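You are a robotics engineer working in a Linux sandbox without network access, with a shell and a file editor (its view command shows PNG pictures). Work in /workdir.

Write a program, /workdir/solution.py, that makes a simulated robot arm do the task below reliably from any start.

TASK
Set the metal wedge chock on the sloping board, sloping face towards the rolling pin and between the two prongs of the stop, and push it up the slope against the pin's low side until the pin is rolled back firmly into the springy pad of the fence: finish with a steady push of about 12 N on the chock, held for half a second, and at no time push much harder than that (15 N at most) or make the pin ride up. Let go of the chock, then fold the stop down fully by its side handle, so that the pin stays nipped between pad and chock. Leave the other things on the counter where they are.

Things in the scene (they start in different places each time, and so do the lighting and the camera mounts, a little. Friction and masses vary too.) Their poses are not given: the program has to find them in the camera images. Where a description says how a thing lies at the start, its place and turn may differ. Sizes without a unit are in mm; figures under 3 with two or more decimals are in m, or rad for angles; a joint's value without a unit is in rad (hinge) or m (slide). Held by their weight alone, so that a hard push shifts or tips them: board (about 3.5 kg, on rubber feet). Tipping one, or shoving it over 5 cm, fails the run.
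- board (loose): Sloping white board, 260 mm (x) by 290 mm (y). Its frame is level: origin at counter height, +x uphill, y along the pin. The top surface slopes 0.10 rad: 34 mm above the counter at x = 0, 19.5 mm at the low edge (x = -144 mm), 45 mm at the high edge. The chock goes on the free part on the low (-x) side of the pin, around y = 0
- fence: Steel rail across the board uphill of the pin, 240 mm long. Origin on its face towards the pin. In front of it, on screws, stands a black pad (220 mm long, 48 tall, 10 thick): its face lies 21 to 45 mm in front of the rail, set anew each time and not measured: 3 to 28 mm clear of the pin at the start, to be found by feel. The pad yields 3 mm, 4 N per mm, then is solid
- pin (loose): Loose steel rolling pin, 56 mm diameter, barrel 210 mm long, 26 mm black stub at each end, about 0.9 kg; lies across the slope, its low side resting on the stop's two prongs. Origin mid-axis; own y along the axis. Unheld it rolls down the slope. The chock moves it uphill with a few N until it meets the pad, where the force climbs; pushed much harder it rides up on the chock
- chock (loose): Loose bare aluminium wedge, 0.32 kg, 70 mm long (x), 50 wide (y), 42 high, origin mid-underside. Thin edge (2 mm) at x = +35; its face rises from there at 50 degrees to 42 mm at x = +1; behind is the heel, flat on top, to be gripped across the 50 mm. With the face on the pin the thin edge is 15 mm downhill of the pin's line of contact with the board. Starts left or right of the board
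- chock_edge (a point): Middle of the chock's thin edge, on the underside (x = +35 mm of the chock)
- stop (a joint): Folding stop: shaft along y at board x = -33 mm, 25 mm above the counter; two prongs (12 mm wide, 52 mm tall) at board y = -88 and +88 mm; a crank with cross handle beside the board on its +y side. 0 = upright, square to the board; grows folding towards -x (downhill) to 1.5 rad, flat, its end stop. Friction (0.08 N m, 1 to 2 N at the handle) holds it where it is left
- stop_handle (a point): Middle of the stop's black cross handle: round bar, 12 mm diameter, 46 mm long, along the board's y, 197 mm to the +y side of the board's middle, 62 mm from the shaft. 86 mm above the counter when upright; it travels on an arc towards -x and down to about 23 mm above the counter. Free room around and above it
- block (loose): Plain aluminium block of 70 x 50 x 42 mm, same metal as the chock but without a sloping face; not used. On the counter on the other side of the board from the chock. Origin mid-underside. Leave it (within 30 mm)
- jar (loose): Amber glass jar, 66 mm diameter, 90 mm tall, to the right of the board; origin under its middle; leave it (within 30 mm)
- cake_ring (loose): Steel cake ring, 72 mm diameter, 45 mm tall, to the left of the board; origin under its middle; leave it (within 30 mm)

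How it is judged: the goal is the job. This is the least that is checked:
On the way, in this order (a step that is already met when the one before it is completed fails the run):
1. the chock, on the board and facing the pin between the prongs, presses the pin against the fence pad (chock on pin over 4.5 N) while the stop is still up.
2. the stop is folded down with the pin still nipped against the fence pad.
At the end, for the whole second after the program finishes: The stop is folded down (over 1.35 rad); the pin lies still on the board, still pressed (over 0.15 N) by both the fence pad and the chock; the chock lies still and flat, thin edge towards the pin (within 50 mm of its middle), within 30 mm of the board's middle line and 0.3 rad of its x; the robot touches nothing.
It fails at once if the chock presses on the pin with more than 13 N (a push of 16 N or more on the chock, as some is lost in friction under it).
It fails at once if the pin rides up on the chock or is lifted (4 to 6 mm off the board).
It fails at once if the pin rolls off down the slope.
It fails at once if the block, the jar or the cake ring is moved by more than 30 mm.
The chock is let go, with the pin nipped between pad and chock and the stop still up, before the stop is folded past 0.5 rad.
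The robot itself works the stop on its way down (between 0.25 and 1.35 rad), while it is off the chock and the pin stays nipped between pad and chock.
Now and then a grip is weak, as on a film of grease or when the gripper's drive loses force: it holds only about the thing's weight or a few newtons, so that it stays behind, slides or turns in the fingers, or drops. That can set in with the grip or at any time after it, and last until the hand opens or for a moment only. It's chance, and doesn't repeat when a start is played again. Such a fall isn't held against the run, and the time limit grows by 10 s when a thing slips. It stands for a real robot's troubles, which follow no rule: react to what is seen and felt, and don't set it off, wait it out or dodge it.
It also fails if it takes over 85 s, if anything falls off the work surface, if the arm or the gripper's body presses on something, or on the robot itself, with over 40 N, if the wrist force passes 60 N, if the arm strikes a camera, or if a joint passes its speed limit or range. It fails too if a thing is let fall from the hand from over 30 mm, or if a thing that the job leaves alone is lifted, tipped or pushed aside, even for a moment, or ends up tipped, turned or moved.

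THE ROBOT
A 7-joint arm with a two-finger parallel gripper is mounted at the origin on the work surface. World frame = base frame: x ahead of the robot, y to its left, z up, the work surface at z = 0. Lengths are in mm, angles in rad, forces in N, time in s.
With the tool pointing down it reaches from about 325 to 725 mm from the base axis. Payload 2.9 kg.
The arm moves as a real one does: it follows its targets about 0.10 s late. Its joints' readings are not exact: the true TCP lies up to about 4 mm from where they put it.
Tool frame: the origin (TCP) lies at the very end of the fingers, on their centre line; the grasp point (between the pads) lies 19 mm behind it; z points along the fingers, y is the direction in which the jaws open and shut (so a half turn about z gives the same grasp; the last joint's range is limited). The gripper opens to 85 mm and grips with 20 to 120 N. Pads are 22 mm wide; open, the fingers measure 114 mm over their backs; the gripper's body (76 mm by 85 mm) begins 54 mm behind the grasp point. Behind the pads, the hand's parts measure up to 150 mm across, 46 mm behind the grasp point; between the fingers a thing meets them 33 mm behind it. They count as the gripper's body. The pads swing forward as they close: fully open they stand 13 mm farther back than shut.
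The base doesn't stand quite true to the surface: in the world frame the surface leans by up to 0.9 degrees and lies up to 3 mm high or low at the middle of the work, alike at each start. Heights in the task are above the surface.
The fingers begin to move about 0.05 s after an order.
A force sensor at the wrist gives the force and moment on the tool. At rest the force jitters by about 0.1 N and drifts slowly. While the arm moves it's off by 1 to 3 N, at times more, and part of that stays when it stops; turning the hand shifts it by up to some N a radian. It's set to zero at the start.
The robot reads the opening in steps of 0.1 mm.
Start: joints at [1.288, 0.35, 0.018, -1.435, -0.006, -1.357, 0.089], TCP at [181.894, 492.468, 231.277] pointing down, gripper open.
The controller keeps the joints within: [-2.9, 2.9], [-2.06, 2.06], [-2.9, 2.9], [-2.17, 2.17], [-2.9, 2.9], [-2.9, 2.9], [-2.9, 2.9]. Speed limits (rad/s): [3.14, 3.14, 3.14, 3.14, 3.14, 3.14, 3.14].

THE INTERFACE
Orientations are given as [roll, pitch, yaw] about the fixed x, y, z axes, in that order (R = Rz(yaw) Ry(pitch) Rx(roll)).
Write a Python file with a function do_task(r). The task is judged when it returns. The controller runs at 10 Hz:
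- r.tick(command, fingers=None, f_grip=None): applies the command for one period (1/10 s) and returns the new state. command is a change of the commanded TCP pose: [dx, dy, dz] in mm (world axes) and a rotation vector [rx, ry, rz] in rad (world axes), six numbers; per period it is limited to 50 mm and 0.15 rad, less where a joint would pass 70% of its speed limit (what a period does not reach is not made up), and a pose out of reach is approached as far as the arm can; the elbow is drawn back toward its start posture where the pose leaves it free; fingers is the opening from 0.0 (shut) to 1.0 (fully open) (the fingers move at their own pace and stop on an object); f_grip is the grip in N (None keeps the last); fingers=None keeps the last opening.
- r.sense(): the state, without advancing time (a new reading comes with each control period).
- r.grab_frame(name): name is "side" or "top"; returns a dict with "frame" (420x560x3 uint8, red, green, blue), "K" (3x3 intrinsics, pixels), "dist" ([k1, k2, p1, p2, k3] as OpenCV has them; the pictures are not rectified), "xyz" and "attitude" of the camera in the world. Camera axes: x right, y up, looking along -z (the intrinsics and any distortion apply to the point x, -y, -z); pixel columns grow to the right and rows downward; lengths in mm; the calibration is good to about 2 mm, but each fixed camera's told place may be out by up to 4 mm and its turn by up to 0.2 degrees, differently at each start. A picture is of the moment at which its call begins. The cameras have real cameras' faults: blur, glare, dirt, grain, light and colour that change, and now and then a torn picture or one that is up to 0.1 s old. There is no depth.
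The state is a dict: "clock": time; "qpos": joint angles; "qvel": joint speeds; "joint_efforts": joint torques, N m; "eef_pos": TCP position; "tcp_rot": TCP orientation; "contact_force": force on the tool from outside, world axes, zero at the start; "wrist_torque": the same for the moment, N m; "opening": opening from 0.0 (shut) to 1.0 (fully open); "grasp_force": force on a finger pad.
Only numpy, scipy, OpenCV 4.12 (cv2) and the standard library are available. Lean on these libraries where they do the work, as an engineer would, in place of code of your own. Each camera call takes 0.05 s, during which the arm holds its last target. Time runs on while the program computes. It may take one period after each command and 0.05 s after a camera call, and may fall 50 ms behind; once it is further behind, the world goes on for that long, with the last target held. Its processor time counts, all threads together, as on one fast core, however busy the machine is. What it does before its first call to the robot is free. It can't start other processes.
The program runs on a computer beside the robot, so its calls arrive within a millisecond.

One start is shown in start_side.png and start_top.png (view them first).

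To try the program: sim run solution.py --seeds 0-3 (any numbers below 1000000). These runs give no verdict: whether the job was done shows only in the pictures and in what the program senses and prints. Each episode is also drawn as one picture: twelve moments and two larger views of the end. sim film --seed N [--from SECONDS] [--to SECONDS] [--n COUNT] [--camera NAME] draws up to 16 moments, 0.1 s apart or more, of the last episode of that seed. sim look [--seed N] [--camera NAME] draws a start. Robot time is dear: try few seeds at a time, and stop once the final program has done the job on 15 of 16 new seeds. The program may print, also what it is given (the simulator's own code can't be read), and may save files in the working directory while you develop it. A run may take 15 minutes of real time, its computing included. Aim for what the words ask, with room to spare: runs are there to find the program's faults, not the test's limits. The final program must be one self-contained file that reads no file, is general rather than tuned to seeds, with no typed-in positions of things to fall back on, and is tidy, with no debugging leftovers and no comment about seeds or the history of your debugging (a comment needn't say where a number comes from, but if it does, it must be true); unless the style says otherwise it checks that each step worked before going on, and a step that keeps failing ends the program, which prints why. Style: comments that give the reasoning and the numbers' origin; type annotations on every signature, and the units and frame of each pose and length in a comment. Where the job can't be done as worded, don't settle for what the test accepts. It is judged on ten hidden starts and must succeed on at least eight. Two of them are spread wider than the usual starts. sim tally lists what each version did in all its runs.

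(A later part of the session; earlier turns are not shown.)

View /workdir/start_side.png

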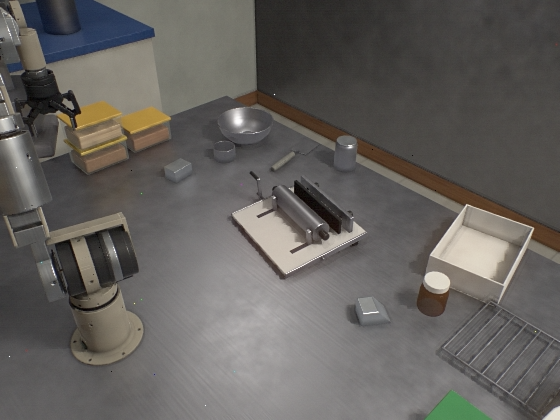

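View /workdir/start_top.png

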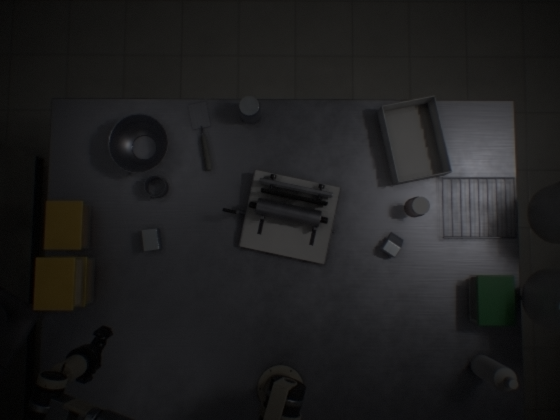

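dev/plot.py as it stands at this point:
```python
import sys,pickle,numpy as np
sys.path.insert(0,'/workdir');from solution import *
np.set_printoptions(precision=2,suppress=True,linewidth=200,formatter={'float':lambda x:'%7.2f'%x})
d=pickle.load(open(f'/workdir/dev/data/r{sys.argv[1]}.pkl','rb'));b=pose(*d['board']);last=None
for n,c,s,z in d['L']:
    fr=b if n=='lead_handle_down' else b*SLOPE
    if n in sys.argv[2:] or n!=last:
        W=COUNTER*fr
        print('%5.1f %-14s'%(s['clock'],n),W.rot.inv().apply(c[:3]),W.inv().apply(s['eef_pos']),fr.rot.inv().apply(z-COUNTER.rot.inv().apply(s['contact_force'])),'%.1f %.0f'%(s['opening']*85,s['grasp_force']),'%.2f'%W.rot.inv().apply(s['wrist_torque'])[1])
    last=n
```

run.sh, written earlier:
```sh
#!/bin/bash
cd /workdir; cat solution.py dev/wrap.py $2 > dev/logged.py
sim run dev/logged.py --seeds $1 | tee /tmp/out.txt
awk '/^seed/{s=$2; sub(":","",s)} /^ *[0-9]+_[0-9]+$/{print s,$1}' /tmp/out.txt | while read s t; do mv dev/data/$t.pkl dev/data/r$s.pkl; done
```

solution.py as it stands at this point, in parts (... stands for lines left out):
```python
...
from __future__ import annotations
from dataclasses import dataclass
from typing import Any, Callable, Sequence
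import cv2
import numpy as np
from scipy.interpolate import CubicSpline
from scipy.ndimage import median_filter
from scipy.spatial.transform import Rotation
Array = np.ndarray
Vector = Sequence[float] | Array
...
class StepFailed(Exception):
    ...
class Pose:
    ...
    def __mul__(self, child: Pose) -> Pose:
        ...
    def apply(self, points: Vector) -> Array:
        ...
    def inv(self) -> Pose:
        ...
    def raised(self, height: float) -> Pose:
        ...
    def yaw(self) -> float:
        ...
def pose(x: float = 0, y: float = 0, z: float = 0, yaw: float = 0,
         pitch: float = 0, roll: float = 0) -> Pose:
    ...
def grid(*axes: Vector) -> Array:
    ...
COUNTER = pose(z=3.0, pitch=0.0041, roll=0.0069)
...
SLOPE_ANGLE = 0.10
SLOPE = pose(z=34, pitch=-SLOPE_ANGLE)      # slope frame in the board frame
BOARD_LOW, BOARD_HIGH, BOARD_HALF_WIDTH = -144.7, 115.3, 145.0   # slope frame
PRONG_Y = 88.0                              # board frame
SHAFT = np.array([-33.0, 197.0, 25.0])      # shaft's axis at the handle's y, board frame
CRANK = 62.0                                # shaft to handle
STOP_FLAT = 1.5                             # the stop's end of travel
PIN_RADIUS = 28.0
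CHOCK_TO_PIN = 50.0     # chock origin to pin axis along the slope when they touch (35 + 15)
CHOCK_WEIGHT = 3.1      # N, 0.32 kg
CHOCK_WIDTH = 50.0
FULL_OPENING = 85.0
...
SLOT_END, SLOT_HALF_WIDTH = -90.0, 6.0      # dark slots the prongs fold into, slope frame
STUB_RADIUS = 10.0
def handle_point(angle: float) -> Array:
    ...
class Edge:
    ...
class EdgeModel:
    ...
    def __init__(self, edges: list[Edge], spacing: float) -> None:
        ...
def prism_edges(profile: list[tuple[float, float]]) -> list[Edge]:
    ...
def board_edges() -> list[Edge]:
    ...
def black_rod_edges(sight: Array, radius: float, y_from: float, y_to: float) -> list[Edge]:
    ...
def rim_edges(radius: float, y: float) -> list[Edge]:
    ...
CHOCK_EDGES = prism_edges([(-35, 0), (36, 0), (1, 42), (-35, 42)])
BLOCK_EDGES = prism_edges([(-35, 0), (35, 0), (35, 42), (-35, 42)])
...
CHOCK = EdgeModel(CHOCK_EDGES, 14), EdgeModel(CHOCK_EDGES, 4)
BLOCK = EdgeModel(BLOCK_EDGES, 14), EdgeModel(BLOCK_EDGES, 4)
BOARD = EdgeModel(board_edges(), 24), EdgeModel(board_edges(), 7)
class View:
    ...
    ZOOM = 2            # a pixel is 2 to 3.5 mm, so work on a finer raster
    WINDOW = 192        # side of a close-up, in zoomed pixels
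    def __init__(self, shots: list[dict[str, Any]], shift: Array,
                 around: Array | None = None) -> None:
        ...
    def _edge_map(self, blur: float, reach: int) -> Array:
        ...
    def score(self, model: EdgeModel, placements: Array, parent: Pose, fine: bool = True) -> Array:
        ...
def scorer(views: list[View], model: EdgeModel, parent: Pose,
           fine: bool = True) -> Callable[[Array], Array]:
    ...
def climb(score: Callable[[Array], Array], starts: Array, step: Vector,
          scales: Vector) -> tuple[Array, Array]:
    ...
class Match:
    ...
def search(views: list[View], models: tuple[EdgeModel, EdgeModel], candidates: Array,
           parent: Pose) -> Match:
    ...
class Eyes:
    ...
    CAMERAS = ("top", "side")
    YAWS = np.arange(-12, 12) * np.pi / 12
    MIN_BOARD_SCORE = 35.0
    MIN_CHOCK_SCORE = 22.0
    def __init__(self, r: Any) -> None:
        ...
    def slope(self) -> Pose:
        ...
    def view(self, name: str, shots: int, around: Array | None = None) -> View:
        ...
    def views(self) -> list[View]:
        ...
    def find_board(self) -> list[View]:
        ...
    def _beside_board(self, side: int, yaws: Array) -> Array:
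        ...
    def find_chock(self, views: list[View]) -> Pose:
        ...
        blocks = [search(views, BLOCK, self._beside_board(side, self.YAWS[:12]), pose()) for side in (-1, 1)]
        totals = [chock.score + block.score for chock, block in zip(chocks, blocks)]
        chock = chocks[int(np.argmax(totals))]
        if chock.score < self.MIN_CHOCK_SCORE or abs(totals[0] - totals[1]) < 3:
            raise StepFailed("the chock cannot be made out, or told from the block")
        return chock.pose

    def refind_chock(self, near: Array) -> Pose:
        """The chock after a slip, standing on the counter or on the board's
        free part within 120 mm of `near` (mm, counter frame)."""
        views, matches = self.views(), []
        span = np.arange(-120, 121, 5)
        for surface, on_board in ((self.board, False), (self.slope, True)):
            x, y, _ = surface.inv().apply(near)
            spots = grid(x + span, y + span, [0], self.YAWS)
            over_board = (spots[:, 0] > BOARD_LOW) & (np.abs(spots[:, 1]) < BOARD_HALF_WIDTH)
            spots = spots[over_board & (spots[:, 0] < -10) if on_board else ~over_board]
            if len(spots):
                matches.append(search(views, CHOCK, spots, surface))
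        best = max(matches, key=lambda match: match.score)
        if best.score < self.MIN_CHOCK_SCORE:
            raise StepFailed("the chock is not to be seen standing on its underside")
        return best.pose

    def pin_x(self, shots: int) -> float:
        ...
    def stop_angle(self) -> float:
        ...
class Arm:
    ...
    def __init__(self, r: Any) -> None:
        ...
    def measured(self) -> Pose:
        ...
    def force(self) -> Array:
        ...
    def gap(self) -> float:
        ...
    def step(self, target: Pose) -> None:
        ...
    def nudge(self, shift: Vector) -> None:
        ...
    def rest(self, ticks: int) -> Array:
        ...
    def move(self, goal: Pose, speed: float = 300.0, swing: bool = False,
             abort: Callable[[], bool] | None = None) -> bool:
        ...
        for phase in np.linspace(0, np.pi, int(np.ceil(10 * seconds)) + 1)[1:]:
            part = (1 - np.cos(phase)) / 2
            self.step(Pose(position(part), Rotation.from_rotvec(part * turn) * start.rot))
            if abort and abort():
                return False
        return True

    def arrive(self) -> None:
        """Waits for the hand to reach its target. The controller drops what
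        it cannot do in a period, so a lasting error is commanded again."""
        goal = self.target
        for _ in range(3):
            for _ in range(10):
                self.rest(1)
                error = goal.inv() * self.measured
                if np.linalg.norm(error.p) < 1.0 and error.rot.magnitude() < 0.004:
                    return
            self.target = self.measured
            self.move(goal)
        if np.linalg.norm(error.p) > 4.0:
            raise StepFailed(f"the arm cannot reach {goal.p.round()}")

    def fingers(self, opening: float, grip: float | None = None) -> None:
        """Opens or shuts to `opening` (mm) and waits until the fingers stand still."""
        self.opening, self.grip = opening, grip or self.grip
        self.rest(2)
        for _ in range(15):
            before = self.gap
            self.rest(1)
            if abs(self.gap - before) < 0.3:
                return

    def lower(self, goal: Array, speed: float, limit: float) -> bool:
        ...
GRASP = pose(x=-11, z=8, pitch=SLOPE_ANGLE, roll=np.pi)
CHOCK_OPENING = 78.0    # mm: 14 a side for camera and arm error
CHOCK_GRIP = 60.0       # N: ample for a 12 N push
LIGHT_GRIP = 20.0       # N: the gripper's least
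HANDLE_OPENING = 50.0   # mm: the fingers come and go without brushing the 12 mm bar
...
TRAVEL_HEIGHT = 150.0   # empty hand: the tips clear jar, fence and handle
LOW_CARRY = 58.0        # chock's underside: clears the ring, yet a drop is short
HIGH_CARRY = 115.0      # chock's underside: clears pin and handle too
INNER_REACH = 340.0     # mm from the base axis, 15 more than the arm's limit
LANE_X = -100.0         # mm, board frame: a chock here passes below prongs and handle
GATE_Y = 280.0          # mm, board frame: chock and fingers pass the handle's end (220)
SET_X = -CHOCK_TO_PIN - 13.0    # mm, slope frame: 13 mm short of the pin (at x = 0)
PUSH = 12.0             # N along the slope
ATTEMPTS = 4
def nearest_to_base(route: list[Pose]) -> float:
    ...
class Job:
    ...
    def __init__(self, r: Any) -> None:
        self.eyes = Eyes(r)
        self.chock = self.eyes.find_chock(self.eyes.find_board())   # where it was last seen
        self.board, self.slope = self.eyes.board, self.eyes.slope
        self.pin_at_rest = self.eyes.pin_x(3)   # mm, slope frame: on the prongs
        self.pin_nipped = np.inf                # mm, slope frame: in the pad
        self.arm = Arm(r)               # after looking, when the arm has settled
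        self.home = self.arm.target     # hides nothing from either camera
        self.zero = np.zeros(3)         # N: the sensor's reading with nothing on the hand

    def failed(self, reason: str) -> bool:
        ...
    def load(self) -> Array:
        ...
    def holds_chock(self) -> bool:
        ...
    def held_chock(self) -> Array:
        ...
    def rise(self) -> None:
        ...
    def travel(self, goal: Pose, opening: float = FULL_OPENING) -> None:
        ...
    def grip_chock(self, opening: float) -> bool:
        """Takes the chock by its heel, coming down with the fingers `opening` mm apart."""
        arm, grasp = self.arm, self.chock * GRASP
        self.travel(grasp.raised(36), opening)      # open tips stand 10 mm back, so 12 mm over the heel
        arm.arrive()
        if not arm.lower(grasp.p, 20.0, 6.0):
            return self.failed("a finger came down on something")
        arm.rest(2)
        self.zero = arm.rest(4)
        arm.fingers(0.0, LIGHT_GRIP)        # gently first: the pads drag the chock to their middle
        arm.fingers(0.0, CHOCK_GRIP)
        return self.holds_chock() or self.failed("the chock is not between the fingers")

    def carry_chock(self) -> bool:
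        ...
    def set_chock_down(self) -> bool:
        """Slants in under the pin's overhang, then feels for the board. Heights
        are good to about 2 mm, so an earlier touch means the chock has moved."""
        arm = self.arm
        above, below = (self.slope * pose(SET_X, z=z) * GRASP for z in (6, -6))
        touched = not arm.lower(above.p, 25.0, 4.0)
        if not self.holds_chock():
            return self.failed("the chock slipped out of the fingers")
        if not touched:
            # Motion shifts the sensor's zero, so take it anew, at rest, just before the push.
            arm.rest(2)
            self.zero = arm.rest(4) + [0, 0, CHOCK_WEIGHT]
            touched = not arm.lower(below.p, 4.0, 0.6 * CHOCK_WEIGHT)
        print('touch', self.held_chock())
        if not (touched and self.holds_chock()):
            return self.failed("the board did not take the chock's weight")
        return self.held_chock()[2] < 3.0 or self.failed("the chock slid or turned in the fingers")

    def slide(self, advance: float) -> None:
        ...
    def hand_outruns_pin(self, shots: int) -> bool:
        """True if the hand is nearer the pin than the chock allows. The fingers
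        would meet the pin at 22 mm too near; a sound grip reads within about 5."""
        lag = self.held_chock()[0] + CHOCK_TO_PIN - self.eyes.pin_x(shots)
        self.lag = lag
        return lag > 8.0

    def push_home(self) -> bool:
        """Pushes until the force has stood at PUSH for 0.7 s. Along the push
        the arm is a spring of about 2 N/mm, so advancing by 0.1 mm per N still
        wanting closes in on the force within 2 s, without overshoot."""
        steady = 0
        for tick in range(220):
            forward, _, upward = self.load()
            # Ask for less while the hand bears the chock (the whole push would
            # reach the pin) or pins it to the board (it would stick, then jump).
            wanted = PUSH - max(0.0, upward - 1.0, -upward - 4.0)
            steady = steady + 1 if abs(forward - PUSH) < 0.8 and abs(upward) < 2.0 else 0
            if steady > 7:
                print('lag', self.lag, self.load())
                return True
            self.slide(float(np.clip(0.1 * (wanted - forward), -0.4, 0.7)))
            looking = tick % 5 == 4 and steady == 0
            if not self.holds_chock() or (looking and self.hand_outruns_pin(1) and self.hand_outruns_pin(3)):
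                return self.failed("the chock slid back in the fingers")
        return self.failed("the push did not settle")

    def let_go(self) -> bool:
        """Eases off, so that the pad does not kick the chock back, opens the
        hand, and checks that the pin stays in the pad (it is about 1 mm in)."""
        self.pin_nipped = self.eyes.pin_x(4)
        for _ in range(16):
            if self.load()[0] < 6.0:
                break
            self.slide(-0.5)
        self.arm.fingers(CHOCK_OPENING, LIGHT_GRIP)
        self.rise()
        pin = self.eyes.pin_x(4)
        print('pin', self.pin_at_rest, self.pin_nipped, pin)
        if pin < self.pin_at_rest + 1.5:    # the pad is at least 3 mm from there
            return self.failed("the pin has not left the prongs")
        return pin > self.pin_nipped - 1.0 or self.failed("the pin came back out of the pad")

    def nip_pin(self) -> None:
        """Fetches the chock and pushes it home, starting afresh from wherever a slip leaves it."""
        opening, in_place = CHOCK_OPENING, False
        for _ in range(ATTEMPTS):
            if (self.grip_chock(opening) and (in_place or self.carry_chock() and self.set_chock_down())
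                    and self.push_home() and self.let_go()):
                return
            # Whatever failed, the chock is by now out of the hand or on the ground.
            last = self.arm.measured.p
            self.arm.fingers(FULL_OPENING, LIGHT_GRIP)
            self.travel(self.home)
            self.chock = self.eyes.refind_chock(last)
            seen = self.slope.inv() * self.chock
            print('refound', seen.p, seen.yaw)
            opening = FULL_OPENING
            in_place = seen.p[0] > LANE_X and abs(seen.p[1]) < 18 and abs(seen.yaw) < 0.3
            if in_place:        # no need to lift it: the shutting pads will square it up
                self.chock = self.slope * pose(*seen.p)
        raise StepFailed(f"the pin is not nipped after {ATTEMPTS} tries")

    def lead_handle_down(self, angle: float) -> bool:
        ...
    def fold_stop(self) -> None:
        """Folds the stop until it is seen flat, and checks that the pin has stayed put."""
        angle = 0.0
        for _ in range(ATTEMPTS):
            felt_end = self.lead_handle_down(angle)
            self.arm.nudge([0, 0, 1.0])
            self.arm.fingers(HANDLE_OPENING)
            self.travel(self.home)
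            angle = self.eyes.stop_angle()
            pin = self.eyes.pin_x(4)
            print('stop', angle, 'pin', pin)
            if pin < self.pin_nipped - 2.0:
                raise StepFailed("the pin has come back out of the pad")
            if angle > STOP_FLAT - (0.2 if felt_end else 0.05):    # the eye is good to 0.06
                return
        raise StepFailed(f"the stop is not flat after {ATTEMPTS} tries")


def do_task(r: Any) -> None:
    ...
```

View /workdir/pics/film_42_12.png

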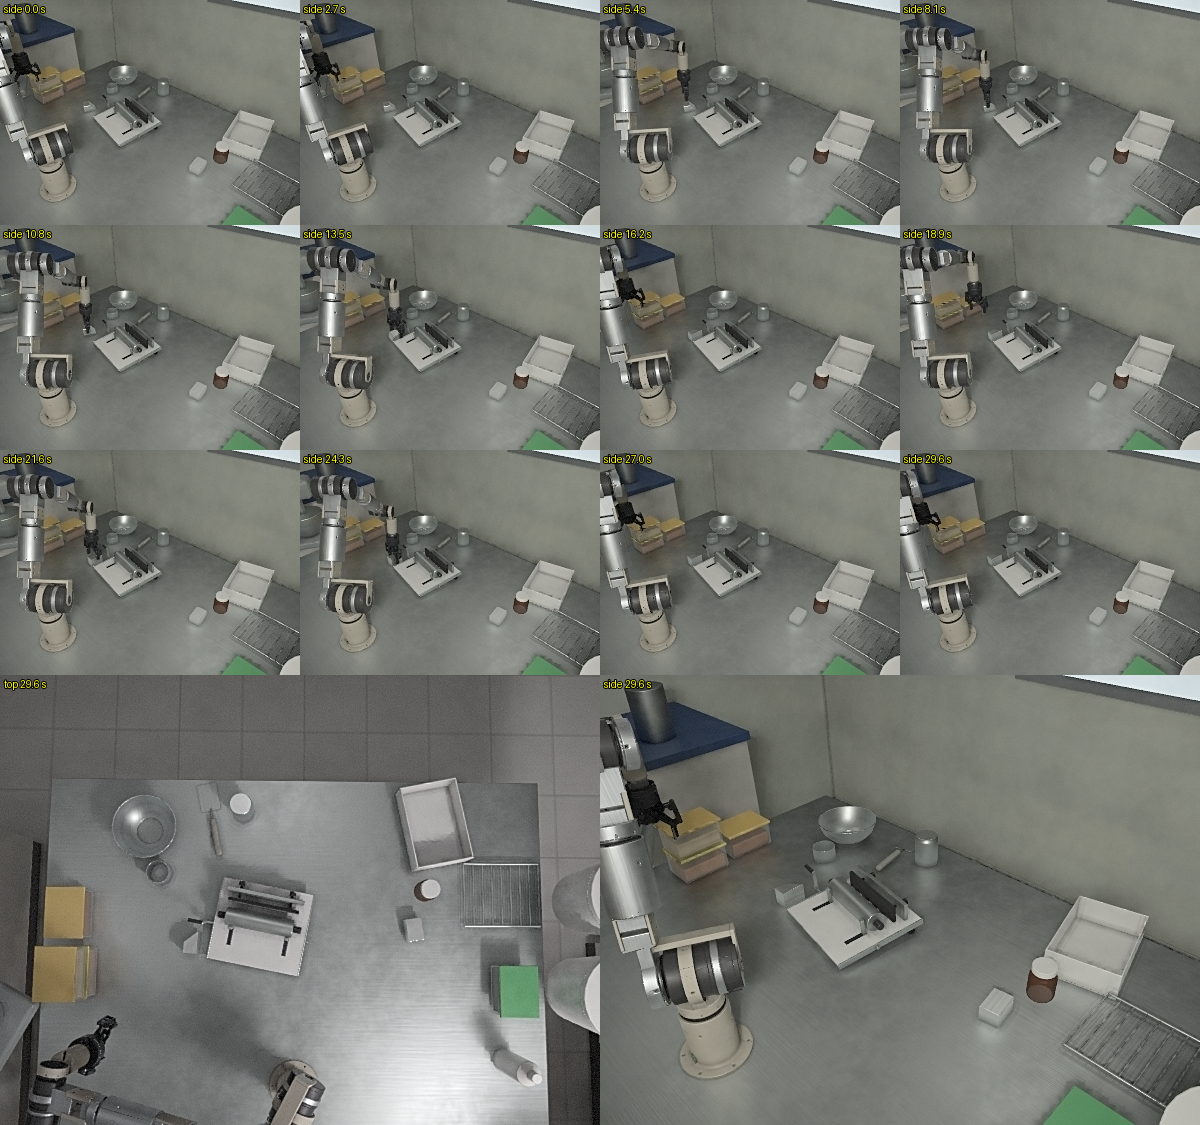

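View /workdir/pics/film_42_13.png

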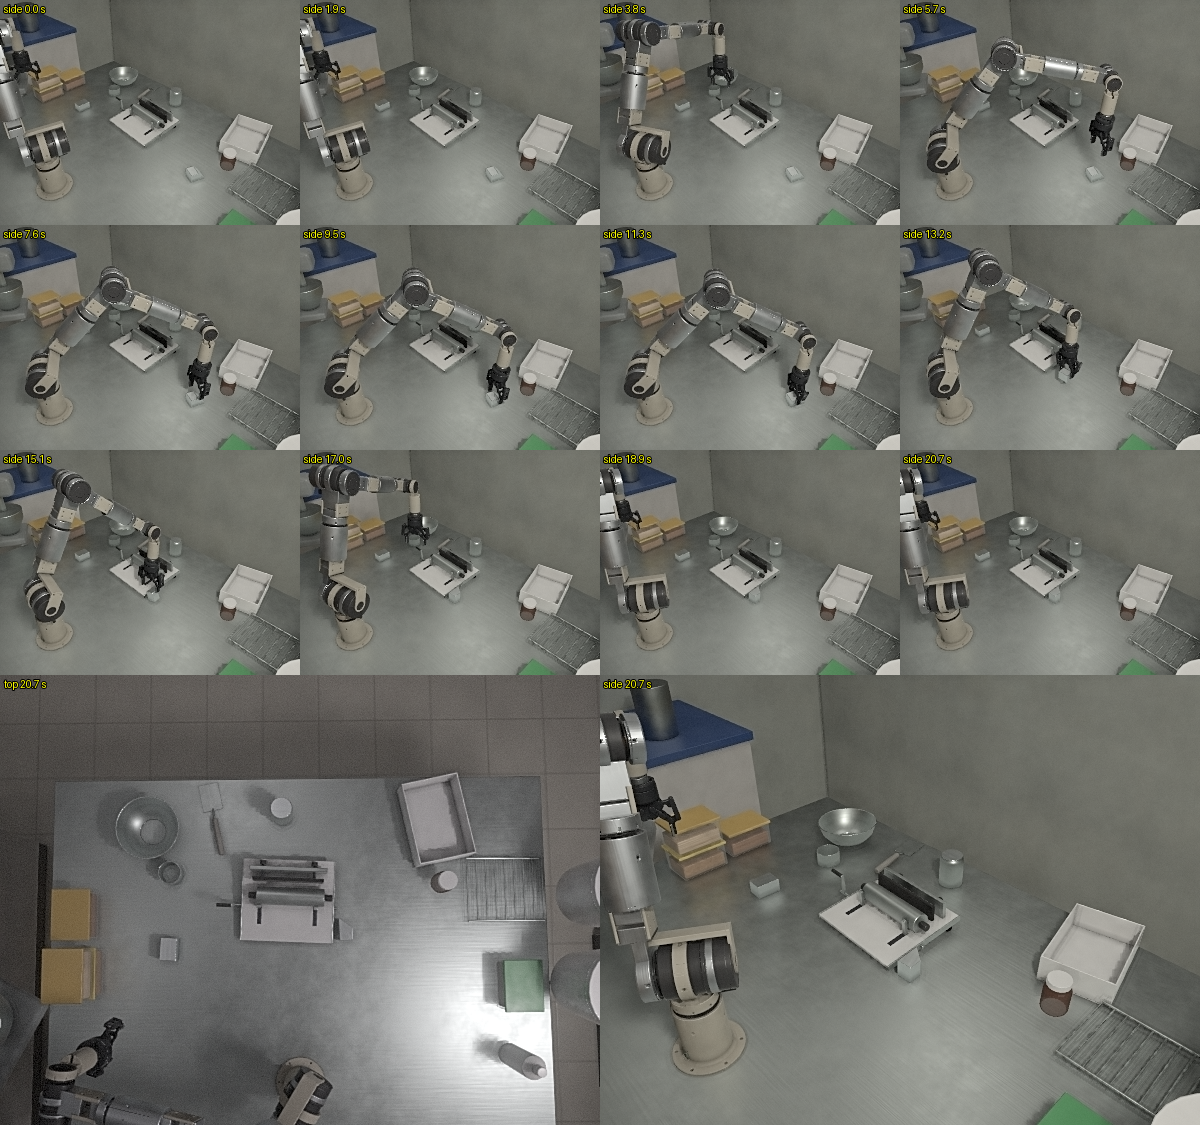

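```bash
cd /workdir; python3 - <<'E'
import re
s=open('solution.py').read()
s=re.sub(r"\n *print\('(touch|lag|pin|refound|fold end|stop)'.*","",s)
s=s.replace("""        lag = self.held_chock()[0] + CHOCK_TO_PIN - self.eyes.pin_x(shots)
        self.lag = lag
        return lag > 8.0
""","""        return self.held_chock()[0] + CHOCK_TO_PIN - self.eyes.pin_x(shots) > 8.0
""")
a=s.index('    def arrive(');b=s.index('    def fingers(')
s=s[:a]+'''    def arrive(self) -> None:
        """Waits for the hand to reach its target. Joint friction can hold it a
        few mm off for a while; more than that is motion the controller
        dropped, which is commanded again."""
        goal = self.target
        for _ in range(3):
            for _ in range(10):
                self.rest(1)
                error = goal.inv() * self.measured
                distance, angle = np.linalg.norm(error.p), error.rot.magnitude()
                if distance < 1.0 and angle < 0.004:
                    return
            if distance < 4.0 and angle < 0.02:
                return
            self.target = self.measured
            self.move(goal)
        raise StepFailed(f"the arm cannot reach {goal.p.round()} mm")

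'''+s[b:]
s=s.replace('''        return self.holds_chock() or self.failed("the chock is not between the fingers")
''','''        if not self.holds_chock():
            return self.failed("the chock is not between the fingers")
        return arm.state["grasp_force"] > CHOCK_GRIP / 2 or self.failed("the grip did not reach its force")
''')
s=s.replace('''    def refind_chock(''','''    def survey(self) -> Pose:
        """Finds the board, then the chock (returned in the counter frame), with fresh pictures if need be."""
        for _ in range(2):
            try:
                return self.find_chock(self.find_board())
            except StepFailed as failure:
                print(f"Looking again: {failure}.")
        return self.find_chock(self.find_board())

    def refind_chock(''')
s=s.replace("self.chock = self.eyes.find_chock(self.eyes.find_board())   # where it was last seen","self.chock = self.eyes.survey()         # where it was last seen")
s=s.replace("""            if angle > STOP_FLAT - (0.2 if felt_end else 0.05):    # the eye is good to 0.06
""","""            # Camera error is worth up to 0.15 rad here, so the picture mainly
            # confirms that the handle stayed down where the end stop was felt.
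            if angle > STOP_FLAT - (0.2 if felt_end else 0.05):
""")
s=s.replace('''        """Eases off, so that the pad does not kick the chock back, opens the
        hand, and checks that the pin stays in the pad (it is about 1 mm in)."""''','''        """Eases off, so that the pad does not kick the chock back, takes the
        hand away, and checks that the pin stays where it was pushed. It is
        about 1 mm into the pad, and the camera repeats to about half of that."""''')
s=s.replace("closes in on the force within 2 s, without overshoot","closes in on the force from below, without overshoot")
s=s.replace("            # Whatever failed, the chock is by now out of the hand or on the ground.\n","            # The chock is by now out of the hand or on the ground, so it is safe to open.\n")
open('solution.py','w').write(s)
E
echo "
INNER_REACH=1000." > dev/inj3.py; dev/run.sh 12 dev/inj3.py; dev/run.sh 9,11; python3 dev/course.py 12 9 11; sed -n '/^# -* arm/,$p' solution.py
```

```text
seed 12: ran (46.51 s, 1.51 s of it while the program computed)
  peaks (forces smoothed over 0.04 s; joint_speed as a share of its limit): {'wrist_N': 13.71, 'joint_speed': 0.28}
  printed:
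    Done: the pin is nipped and the stop is folded.
    1799219412447_5048
seed 12 drawn, picture: /workdir/pics/film_43_12.png
1 run
seed 9: ran (59.3 s, 1.7 s of it while the program computed)
  peaks (forces smoothed over 0.04 s; joint_speed as a share of its limit): {'wrist_N': 11.93, 'joint_speed': 0.4}
  printed:
    18.4 s: the chock slid or turned in the fingers.
    Done: the pin is nipped and the stop is folded.
    1799219497306_5567
seed 11: ran (46.23 s, 1.32 s of it while the program computed)
  peaks (forces smoothed over 0.04 s; joint_speed as a share of its limit): {'wrist_N': 13.17, 'joint_speed': 0.31}
  printed:
    Done: the pin is nipped and the stop is folded.
    1799219484233_5077
seed 9 drawn, picture: /workdir/pics/film_45_9.png
seed 11 drawn, picture: /workdir/pics/film_45_11.png
2 run
12 pad side -1.45(0.86) -1.60(0.81) -1.60(0.82) | pin 0.15 0.10 | pad top -3.00(-0.09)
9 pad side 0.70(0.99) 0.50(0.99) 0.55(0.99) | pin -0.25 -0.20 | pad top 2.30(0.98)
11 pad side 1.20(0.99) 0.80(1.00) 0.80(0.99) | pin -0.30 -0.25 | pad top 0.30(1.00)
# ----------------------------------------------------------------------- arm

class Arm:
    """The hand's commanded pose and what it feels, in the counter frame."""

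    def __init__(self, r: Any) -> None:
        self.r = r
        self.state = r.sense()
        self.target = self.measured
        self.opening = FULL_OPENING     # mm, as ordered
        self.grip = 20.0                # N, as ordered

    @property
    def measured(self) -> Pose:
        world = Pose(np.array(self.state["eef_pos"]), Rotation.from_euler("xyz", self.state["tcp_rot"]))
        return COUNTER.inv() * world

    @property
    def force(self) -> Array:
        """Force on the hand from outside (N), not zeroed."""
        return COUNTER.rot.inv().apply(self.state["contact_force"])

    @property
    def gap(self) -> float:
        """Measured opening (mm)."""
        return FULL_OPENING * self.state["opening"]

    def step(self, target: Pose) -> None:
        """Commands `target` for one period."""
        shift = target.p - self.target.p
        turn = (target.rot * self.target.rot.inv()).as_rotvec()
        self.state = self.r.tick(COUNTER.rot.apply([shift, turn]).ravel(),
                                 self.opening / FULL_OPENING, self.grip)
        self.target = target

    def nudge(self, shift: Vector) -> None:
        self.step(Pose(self.target.p + shift, self.target.rot))

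    def rest(self, ticks: int) -> Array:
        """Holds still; returns the mean force (N) meanwhile."""
        forces = []
        for _ in range(ticks):
            self.step(self.target)
            forces.append(self.force)
        return np.mean(forces, axis=0)

    def move(self, goal: Pose, speed: float = 300.0, swing: bool = False,
             abort: Callable[[], bool] | None = None) -> bool:
        """Moves with soft ends, straight or (`swing`) round the base, at a mean
        of `speed` mm/s. 300 mm/s and 0.8 rad/s peak just under the controller's
        limits per period. Returns False if `abort` came true and cut it short."""
        start = self.target
        parts = np.linspace(0, 1, 21)
        path = start.p + np.outer(parts, goal.p - start.p)
        if swing:       # even steps in the logarithm of x + iy: a gentle spiral
            spiral = np.exp(np.linspace(np.log(complex(*start.p[:2])), np.log(complex(*goal.p[:2])), 21))
            path[:, 0], path[:, 1] = spiral.real, spiral.imag
        length = 20 * np.linalg.norm(np.diff(path, axis=0), axis=1).max()
        turn = (goal.rot * start.rot.inv()).as_rotvec()
        seconds = max(length / speed, np.linalg.norm(turn) / 0.8, 0.08 * np.sqrt(length), 0.1)
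        position = CubicSpline(parts, path)
        for phase in np.linspace(0, np.pi, int(np.ceil(10 * seconds)) + 1)[1:]:
            part = (1 - np.cos(phase)) / 2
            self.step(Pose(position(part), Rotation.from_rotvec(part * turn) * start.rot))
            if abort and abort():
                return False
        return True

    def arrive(self) -> None:
        """Waits for the hand to reach its target. Joint friction can hold it a
        few mm off for a while; more than that is motion the controller
        dropped, which is commanded again."""
        goal = self.target
        for _ in range(3):
            for _ in range(10):
                self.rest(1)
                error = goal.inv() * self.measured
                distance, angle = np.linalg.norm(error.p), error.rot.magnitude()
                if distance < 1.0 and angle < 0.004:
                    return
            if distance < 4.0 and angle < 0.02:
                return
            self.target = self.measured
            self.move(goal)
        raise StepFailed(f"the arm cannot reach {goal.p.round()} mm")

    def fingers(self, opening: float, grip: float | None = None) -> None:
        """Opens or shuts to `opening` (mm) and waits until the fingers stand still."""
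        self.opening, self.grip = opening, grip or self.grip
        self.rest(2)
        for _ in range(15):
            before = self.gap
            self.rest(1)
            if abs(self.gap - before) < 0.3:
                return

    def lower(self, goal: Array, speed: float, limit: float) -> bool:
        """Comes down to the point `goal` (mm) at `speed` mm/s. Returns False on
        meeting `limit` N first. The arm is late, so it then backs off a little."""
        zero = self.rest(3)
        count = int(np.ceil(np.linalg.norm(goal - self.target.p) / (0.1 * speed)))
        step = (goal - self.target.p) / max(count, 1)
        for _ in range(count):
            self.nudge(step)
            if self.force[2] - zero[2] > limit:
                self.nudge(-2 * step)
                return False
        return True


# ---------------------------------------------------------------------- task

# Hand in the chock frame: pads on the heel, close to the centre of mass
# (x = -7 mm, from the profile), tips clear of the ground. It leans by the
# slope's angle so that it stands upright on the board, which is near the base.
GRASP = pose(x=-11, z=8, pitch=SLOPE_ANGLE, roll=np.pi)
CHOCK_OPENING = 78.0    # mm: 14 a side for camera and arm error
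CHOCK_GRIP = 60.0       # N: ample for a 12 N push
LIGHT_GRIP = 20.0       # N: the gripper's least
HANDLE_OPENING = 50.0   # mm: the fingers come and go without brushing the 12 mm bar

# Heights above the counter (mm).
TRAVEL_HEIGHT = 150.0   # empty hand: the tips clear jar, fence and handle
LOW_CARRY = 58.0        # chock's underside: clears the ring, yet a drop is short
HIGH_CARRY = 115.0      # chock's underside: clears pin and handle too
INNER_REACH = 340.0     # mm from the base axis, 15 more than the arm's limit

LANE_X = -100.0         # mm, board frame: a chock here passes below prongs and handle
GATE_Y = 280.0          # mm, board frame: chock and fingers pass the handle's end (220)
SET_X = -CHOCK_TO_PIN - 13.0    # mm, slope frame: 13 mm short of the pin (at x = 0)

PUSH = 12.0             # N along the slope
ATTEMPTS = 4


def nearest_to_base(route: list[Pose]) -> float:
    """Least distance (mm) from the base axis along straight legs between the poses."""
    points = np.vstack([np.linspace(a.p, b.p, 20) for a, b in zip(route, route[1:])])
    return float(np.hypot(points[:, 0], points[:, 1]).min())


class Job:
    """The steps of the task. A step that returns False has said why, and is tried again."""

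    def __init__(self, r: Any) -> None:
        self.eyes = Eyes(r)
        self.chock = self.eyes.survey()         # where it was last seen
        self.board, self.slope = self.eyes.board, self.eyes.slope
        self.pin_at_rest = self.eyes.pin_x(3)   # mm, slope frame: on the prongs
        self.pin_nipped = np.inf                # mm, slope frame: in the pad
        self.arm = Arm(r)               # after looking, when the arm has settled
        self.home = self.arm.target     # hides nothing from either camera
        self.zero = np.zeros(3)         # N: the sensor's reading with nothing on the hand

    def failed(self, reason: str) -> bool:
        print(f"{self.arm.state['clock']:.1f} s: {reason}.")
        return False

    def load(self) -> Array:
        """Force the hand puts on what it holds (N, slope frame)."""
        return self.slope.rot.inv().apply(self.zero - self.arm.force)

    def holds_chock(self) -> bool:
        return abs(self.arm.gap - CHOCK_WIDTH) < 4.0

    def held_chock(self) -> Array:
        """The chock's origin (mm, slope frame), if it has not moved in the fingers."""
        return (self.slope.inv() * self.arm.measured * GRASP.inv()).p

    def rise(self) -> None:
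        self.arm.move(self.arm.target.raised(max(0.0, TRAVEL_HEIGHT - self.arm.target.p[2])))

    def travel(self, goal: Pose, opening: float = FULL_OPENING) -> None:
        """Takes the empty hand up, across, and down to `goal`. The fingers go
        to `opening` (mm) only once they are clear of what they let go."""
        arm = self.arm
        self.rise()
        arm.opening = opening
        arm.move(goal.raised(max(0.0, TRAVEL_HEIGHT - goal.p[2])), swing=True)
        arm.move(goal)

    def grip_chock(self, opening: float) -> bool:
        """Takes the chock by its heel, coming down with the fingers `opening` mm apart."""
        arm, grasp = self.arm, self.chock * GRASP
        self.travel(grasp.raised(36), opening)      # open tips stand 10 mm back, so 12 mm over the heel
        arm.arrive()
        if not arm.lower(grasp.p, 20.0, 6.0):
            return self.failed("a finger came down on something")
        arm.rest(2)
        self.zero = arm.rest(4)
        arm.fingers(0.0, LIGHT_GRIP)        # gently first: the pads drag the chock to their middle
        arm.fingers(0.0, CHOCK_GRIP)
        if not self.holds_chock():
            return self.failed("the chock is not between the fingers")
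        return arm.state["grasp_force"] > CHOCK_GRIP / 2 or self.failed("the grip did not reach its force")

    def carry_chock(self) -> bool:
        """Takes the chock to the board's low end: low down and round the stop,
        or over it if that way would pass too near the base."""
        x, y, _ = self.board.inv().apply(self.chock.p)
        end = self.board * pose(LANE_X, 0, LOW_CARRY, pitch=-SLOPE_ANGLE)
        route = [self.chock.raised(LOW_CARRY - self.chock.p[2]), end]
        if x > LANE_X and abs(y) > BOARD_HALF_WIDTH:
            gate = GATE_Y if y > 0 else max(y, -GATE_Y)
            route.insert(1, self.board * pose(LANE_X, gate, LOW_CARRY))
        high = nearest_to_base([waypoint * GRASP for waypoint in route]) < INNER_REACH
        if high:
            rise = HIGH_CARRY - LOW_CARRY
            route = [route[0].raised(rise), end.raised(rise), end]
        for waypoint in route:
            if not self.arm.move(waypoint * GRASP, 220.0, high, abort=lambda: not self.holds_chock()):
                return self.failed("the chock slipped out of the fingers")
        self.arm.arrive()
        return True

    def set_chock_down(self) -> bool:
        """Slants in under the pin's overhang, then feels for the board. Heights
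        are good to about 2 mm, so an earlier touch means the chock has moved."""
        arm = self.arm
        above, below = (self.slope * pose(SET_X, z=z) * GRASP for z in (6, -6))
        touched = not arm.lower(above.p, 25.0, 4.0)
        if not self.holds_chock():
            return self.failed("the chock slipped out of the fingers")
        if not touched:
            # Motion shifts the sensor's zero, so take it anew, at rest, just before the push.
            arm.rest(2)
            self.zero = arm.rest(4) + [0, 0, CHOCK_WEIGHT]
            touched = not arm.lower(below.p, 4.0, 0.6 * CHOCK_WEIGHT)
        if not (touched and self.holds_chock()):
            return self.failed("the board did not take the chock's weight")
        return self.held_chock()[2] < 3.0 or self.failed("the chock slid or turned in the fingers")

    def slide(self, advance: float) -> None:
        """One period of sliding the chock `advance` mm up the slope, giving
        way so that it just rests on the board. Downwards the arm is about
        10 N/mm stiff, and late; 0.03 mm/N a period does not ring."""
        _, sideways, upward = self.load()
        give = np.clip(0.03 * np.array([-sideways, -upward]), -0.2, 0.2)
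        self.arm.nudge(self.slope.rot.apply([advance, *give]))

    def hand_outruns_pin(self, shots: int) -> bool:
        """True if the hand is nearer the pin than the chock allows. The fingers
        would meet the pin at 22 mm too near; a sound grip reads within about 5."""
        return self.held_chock()[0] + CHOCK_TO_PIN - self.eyes.pin_x(shots) > 8.0

    def push_home(self) -> bool:
        """Pushes until the force has stood at PUSH for 0.7 s. Along the push
        the arm is a spring of about 2 N/mm, so advancing by 0.1 mm per N still
        wanting closes in on the force from below, without overshoot."""
        steady = 0
        for tick in range(220):
            forward, _, upward = self.load()
            # Ask for less while the hand bears the chock (the whole push would
            # reach the pin) or pins it to the board (it would stick, then jump).
            wanted = PUSH - max(0.0, upward - 1.0, -upward - 4.0)
            steady = steady + 1 if abs(forward - PUSH) < 0.8 and abs(upward) < 2.0 else 0
            if steady > 7:
                return True
            self.slide(float(np.clip(0.1 * (wanted - forward), -0.4, 0.7)))
            looking = tick % 5 == 4 and steady == 0
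            if not self.holds_chock() or (looking and self.hand_outruns_pin(1) and self.hand_outruns_pin(3)):
                return self.failed("the chock slid back in the fingers")
        return self.failed("the push did not settle")

    def let_go(self) -> bool:
        """Eases off, so that the pad does not kick the chock back, takes the
        hand away, and checks that the pin stays where it was pushed. It is
        about 1 mm into the pad, and the camera repeats to about half of that."""
        self.pin_nipped = self.eyes.pin_x(4)
        for _ in range(16):
            if self.load()[0] < 6.0:
                break
            self.slide(-0.5)
        self.arm.fingers(CHOCK_OPENING, LIGHT_GRIP)
        self.rise()
        pin = self.eyes.pin_x(4)
        if pin < self.pin_at_rest + 1.5:    # the pad is at least 3 mm from there
            return self.failed("the pin has not left the prongs")
        return pin > self.pin_nipped - 1.0 or self.failed("the pin came back out of the pad")

    def nip_pin(self) -> None:
        """Fetches the chock and pushes it home, starting afresh from wherever a slip leaves it."""
        opening, in_place = CHOCK_OPENING, False
        for _ in range(ATTEMPTS):
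            if (self.grip_chock(opening) and (in_place or self.carry_chock() and self.set_chock_down())
                    and self.push_home() and self.let_go()):
                return
            # The chock is by now out of the hand or on the ground, so it is safe to open.
            last = self.arm.measured.p
            self.arm.fingers(FULL_OPENING, LIGHT_GRIP)
            self.travel(self.home)
            self.chock = self.eyes.refind_chock(last)
            seen = self.slope.inv() * self.chock
            opening = FULL_OPENING
            in_place = seen.p[0] > LANE_X and abs(seen.p[1]) < 18 and abs(seen.yaw) < 0.3
            if in_place:        # no need to lift it: the shutting pads will square it up
                self.chock = self.slope * pose(*seen.p)
        raise StepFailed(f"the pin is not nipped after {ATTEMPTS} tries")

    def lead_handle_down(self, angle: float) -> bool:
        """Takes the handle at `angle` (rad) and leads it along its arc to the end stop."""
        arm = self.arm
        # Aim a little ahead on the arc: shutting off centre then folds the
        # stop, and does not force it the other way.
        angle = min(angle + 0.05, STOP_FLAT - 0.1)
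        handle = self.board * pose(*handle_point(angle))
        # Lean the wrist towards the middle of the arm's reach. The tips go 14 mm
        # past the bar, which rolls some 7 mm towards them on the way down.
        lean = np.clip((520 - np.hypot(*handle.p[:2])) / 1000, -0.2, 0.15)
        grasp = handle * pose(pitch=lean) * pose(z=-14, yaw=np.pi / 2, roll=np.pi)
        self.travel(grasp.raised(28), HANDLE_OPENING)
        arm.arrive()
        if not arm.lower(grasp.p, 20.0, 6.0):
            return self.failed("a finger came down on the handle")
        zero = arm.rest(3)
        arm.fingers(0.0, LIGHT_GRIP)
        while angle < STOP_FLAT + 0.2 and arm.measured.p[2] > 3.0:
            if not 8.0 < arm.gap < 16.0:
                return self.failed("the handle is not between the fingers")
            force = self.board.rot.inv().apply(arm.force - zero)
            outward = (handle_point(angle) - SHAFT) / CRANK
            forward = np.cross(outward, [0, 1, 0])
            # The hinge and the bar turning in the pads resist with about 5 N.
            near_end = angle > STOP_FLAT - 0.2
            if -force @ forward > (10.0 if near_end else 20.0):
                return near_end or self.failed("the stop is stuck")
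            # Give way to any force across the arc: the shaft is only known to a few mm.
            # A 4 N pull on the crank makes the bar roll towards the tips and not
            # away from them, which would bring the tips down on the counter.
            give = np.clip(0.05 * (force - (force @ forward) * forward + 4.0 * outward), -0.6, 0.6)
            turn = 0.012 if near_end else 0.04
            arm.nudge(self.board.rot.apply(handle_point(angle + turn) - handle_point(angle) + give))
            angle += turn
        return self.failed("the end stop was not felt")

    def fold_stop(self) -> None:
        """Folds the stop until it is seen flat, and checks that the pin has stayed put."""
        angle = 0.0
        for _ in range(ATTEMPTS):
            felt_end = self.lead_handle_down(angle)
            self.arm.nudge([0, 0, 1.0])
            self.arm.fingers(HANDLE_OPENING)
            self.travel(self.home)
            angle = self.eyes.stop_angle()
            pin = self.eyes.pin_x(4)
            if pin < self.pin_nipped - 2.0:
                raise StepFailed("the pin has come back out of the pad")
            # Camera error is worth up to 0.15 rad here, so the picture mainly
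            # confirms that the handle stayed down where the end stop was felt.
            if angle > STOP_FLAT - (0.2 if felt_end else 0.05):
                return
        raise StepFailed(f"the stop is not flat after {ATTEMPTS} tries")


def do_task(r: Any) -> None:
    try:
        job = Job(r)
        job.nip_pin()
        job.fold_stop()
    except StepFailed as failure:
        print(f"Stopped: {failure}.")
    else:
        print("Done: the pin is nipped and the stop is folded.")
```

```bash
cd /workdir; python3 dev/plot.py 9 carry_chock set_chock_down | awk '$1<18.6' | awk 'NR%3==0 || $1>17.6' | cut -c1-20,47-; python3 - <<'E'
s=open('solution.py').read()
s=s.replace("""        touched = not arm.lower(above.p, 25.0, 4.0)
""","""        # Motion alone can fake 4 N; only a touch felt twice is ground to open the hand on.
        touched = not (arm.lower(above.p, 25.0, 4.0) or arm.lower(above.p, 15.0, 4.0))
""")
s=s.replace("    def rise(self) -> None:\n","    def rise(self) -> None:\n        \"\"\"Takes the hand straight up to the travel height.\"\"\"\n")
open('solution.py','w').write(s)
E
python3 dev/pad.py 12 9 11 4 5 7 >/dev/null 2>&1
```

View /tmp/a.png

```text
  9.8 carry_chock    [  13.65  569.07  -24.85] [   0.44    0.19    4.16] 48.9 63 -0.11
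 10.1 carry_chock    [  16.33  568.72    9.08] [   0.62    0.07    2.33] 48.9 63 -0.11
 10.4 carry_chock    [  19.49  568.99   32.52] [   0.43    0.02    3.53] 48.9 63 -0.05
 10.7 carry_chock    [   8.23  540.79   35.64] [   0.11    0.36    5.06] 48.9 63 -0.13
 11.0 carry_chock    [ -22.56  469.36   39.31] [  -0.88    0.25    1.35] 48.9 63 -0.14
 11.3 carry_chock    [ -60.38  380.35   43.50] [  -1.97    0.47    3.65] 48.9 63 -0.10
 11.6 carry_chock    [ -90.62  304.22   46.70] [   0.44    2.72    2.55] 48.9 63 -0.13
 11.9 carry_chock    [-103.31  277.53   47.39] [  -0.60    0.55    2.17] 48.9 63 -0.11
 12.2 carry_chock    [-104.95  247.60   45.99] [  -0.10   -0.40    5.07] 48.9 63 -0.12
 12.5 carry_chock    [-107.48  169.19   46.99] [   0.11   -1.62    3.14] 48.9 63 -0.03
 12.8 carry_chock    [-108.18   78.46   46.97] [  -1.40    1.94    5.19] 48.9 63 -0.04
 13.1 carry_chock    [-110.49   10.29   46.99] [  -0.25   -0.70    3.14] 48.8 68 0.01
 13.4 carry_chock    [-107.97   -2.69   45.34] [  -0.35    0.60    2.97] 48.8 68 -0.01
 13.7 carry_chock    [-104.74    2.11   44.30] [  -1.61   -1.05    3.18] 48.8 68 -0.10
 14.0 carry_chock    [-106.11   -0.36   44.26] [  -1.17    0.72    3.02] 48.8 68 -0.01
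 14.3 set_chock_down [-106.44   -1.56   44.27] [  -0.85    0.24    3.17] 48.8 68 -0.01
 14.6 set_chock_down [-106.21   -1.66   44.16] [  -1.06    0.73    3.16] 48.8 68 0.01
 14.9 set_chock_down [-102.42   -0.86   40.23] [  -1.37    0.71    2.45] 48.8 68 -0.02
 15.2 set_chock_down [ -95.85   -1.63   35.24] [  -1.54    0.76    2.82] 48.8 68 -0.00
 15.5 set_chock_down [ -90.06   -2.06   30.56] [  -0.42    0.92    3.56] 48.8 68 -0.00
 15.8 set_chock_down [ -84.10   -1.75   25.89] [  -0.41    0.70    2.44] 48.8 68 -0.01
 16.1 set_chock_down [ -78.25   -1.50   21.23] [  -0.63    0.46    2.80] 48.8 68 0.01
 16.4 set_chock_down [ -72.91   -1.39   16.84] [  -1.30    0.41    3.11] 48.8 68 -0.03
 16.7 set_chock_down [ -72.39   -1.08   16.60] [  -0.74    0.71    3.12] 48.8 68 -0.01
 17.0 set_chock_down [ -72.06   -0.69   16.52] [   0.33   -0.33    3.24] 48.8 68 -0.01
 17.3 set_chock_down [ -72.23   -1.48   16.50] [   0.50   -0.36    3.26] 48.8 68 -0.01
 17.6 set_chock_down [ -71.56   -1.97   16.40] [   0.14   -0.02    3.06] 48.8 68 0.01
 17.7 set_chock_down [ -71.44   -2.02   16.04] [   0.42   -0.24    2.86] 48.8 68 0.02
 17.8 set_chock_down [ -71.37   -2.06   15.53] [   0.09   -0.11    2.61] 48.8 68 0.00
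 17.9 set_chock_down [ -71.28   -2.10   15.09] [   0.40   -0.46    3.07] 48.8 68 -0.00
 18.0 set_chock_down [ -71.17   -2.14   14.69] [   0.00   -0.45    2.34] 48.8 68 -0.03
 18.1 set_chock_down [ -71.89   -1.82   13.93] [   0.02    0.09    3.29] 48.8 68 0.02
 18.2 set_chock_down [ -72.18   -1.71   13.39] [   0.80   -0.24    2.17] 48.8 69 -0.04
 18.3 set_chock_down [ -72.21   -1.75   13.30] [   0.47   -0.65   -0.88] 48.8 69 0.01
 18.4 set_chock_down [ -72.23   -1.75   13.25] [   0.83   -0.87   -2.43] 48.8 69 -0.00
 18.5                [ -72.34   -1.64   13.01] [   0.12   -0.66   -0.17] 54.6 0 -0.01
```

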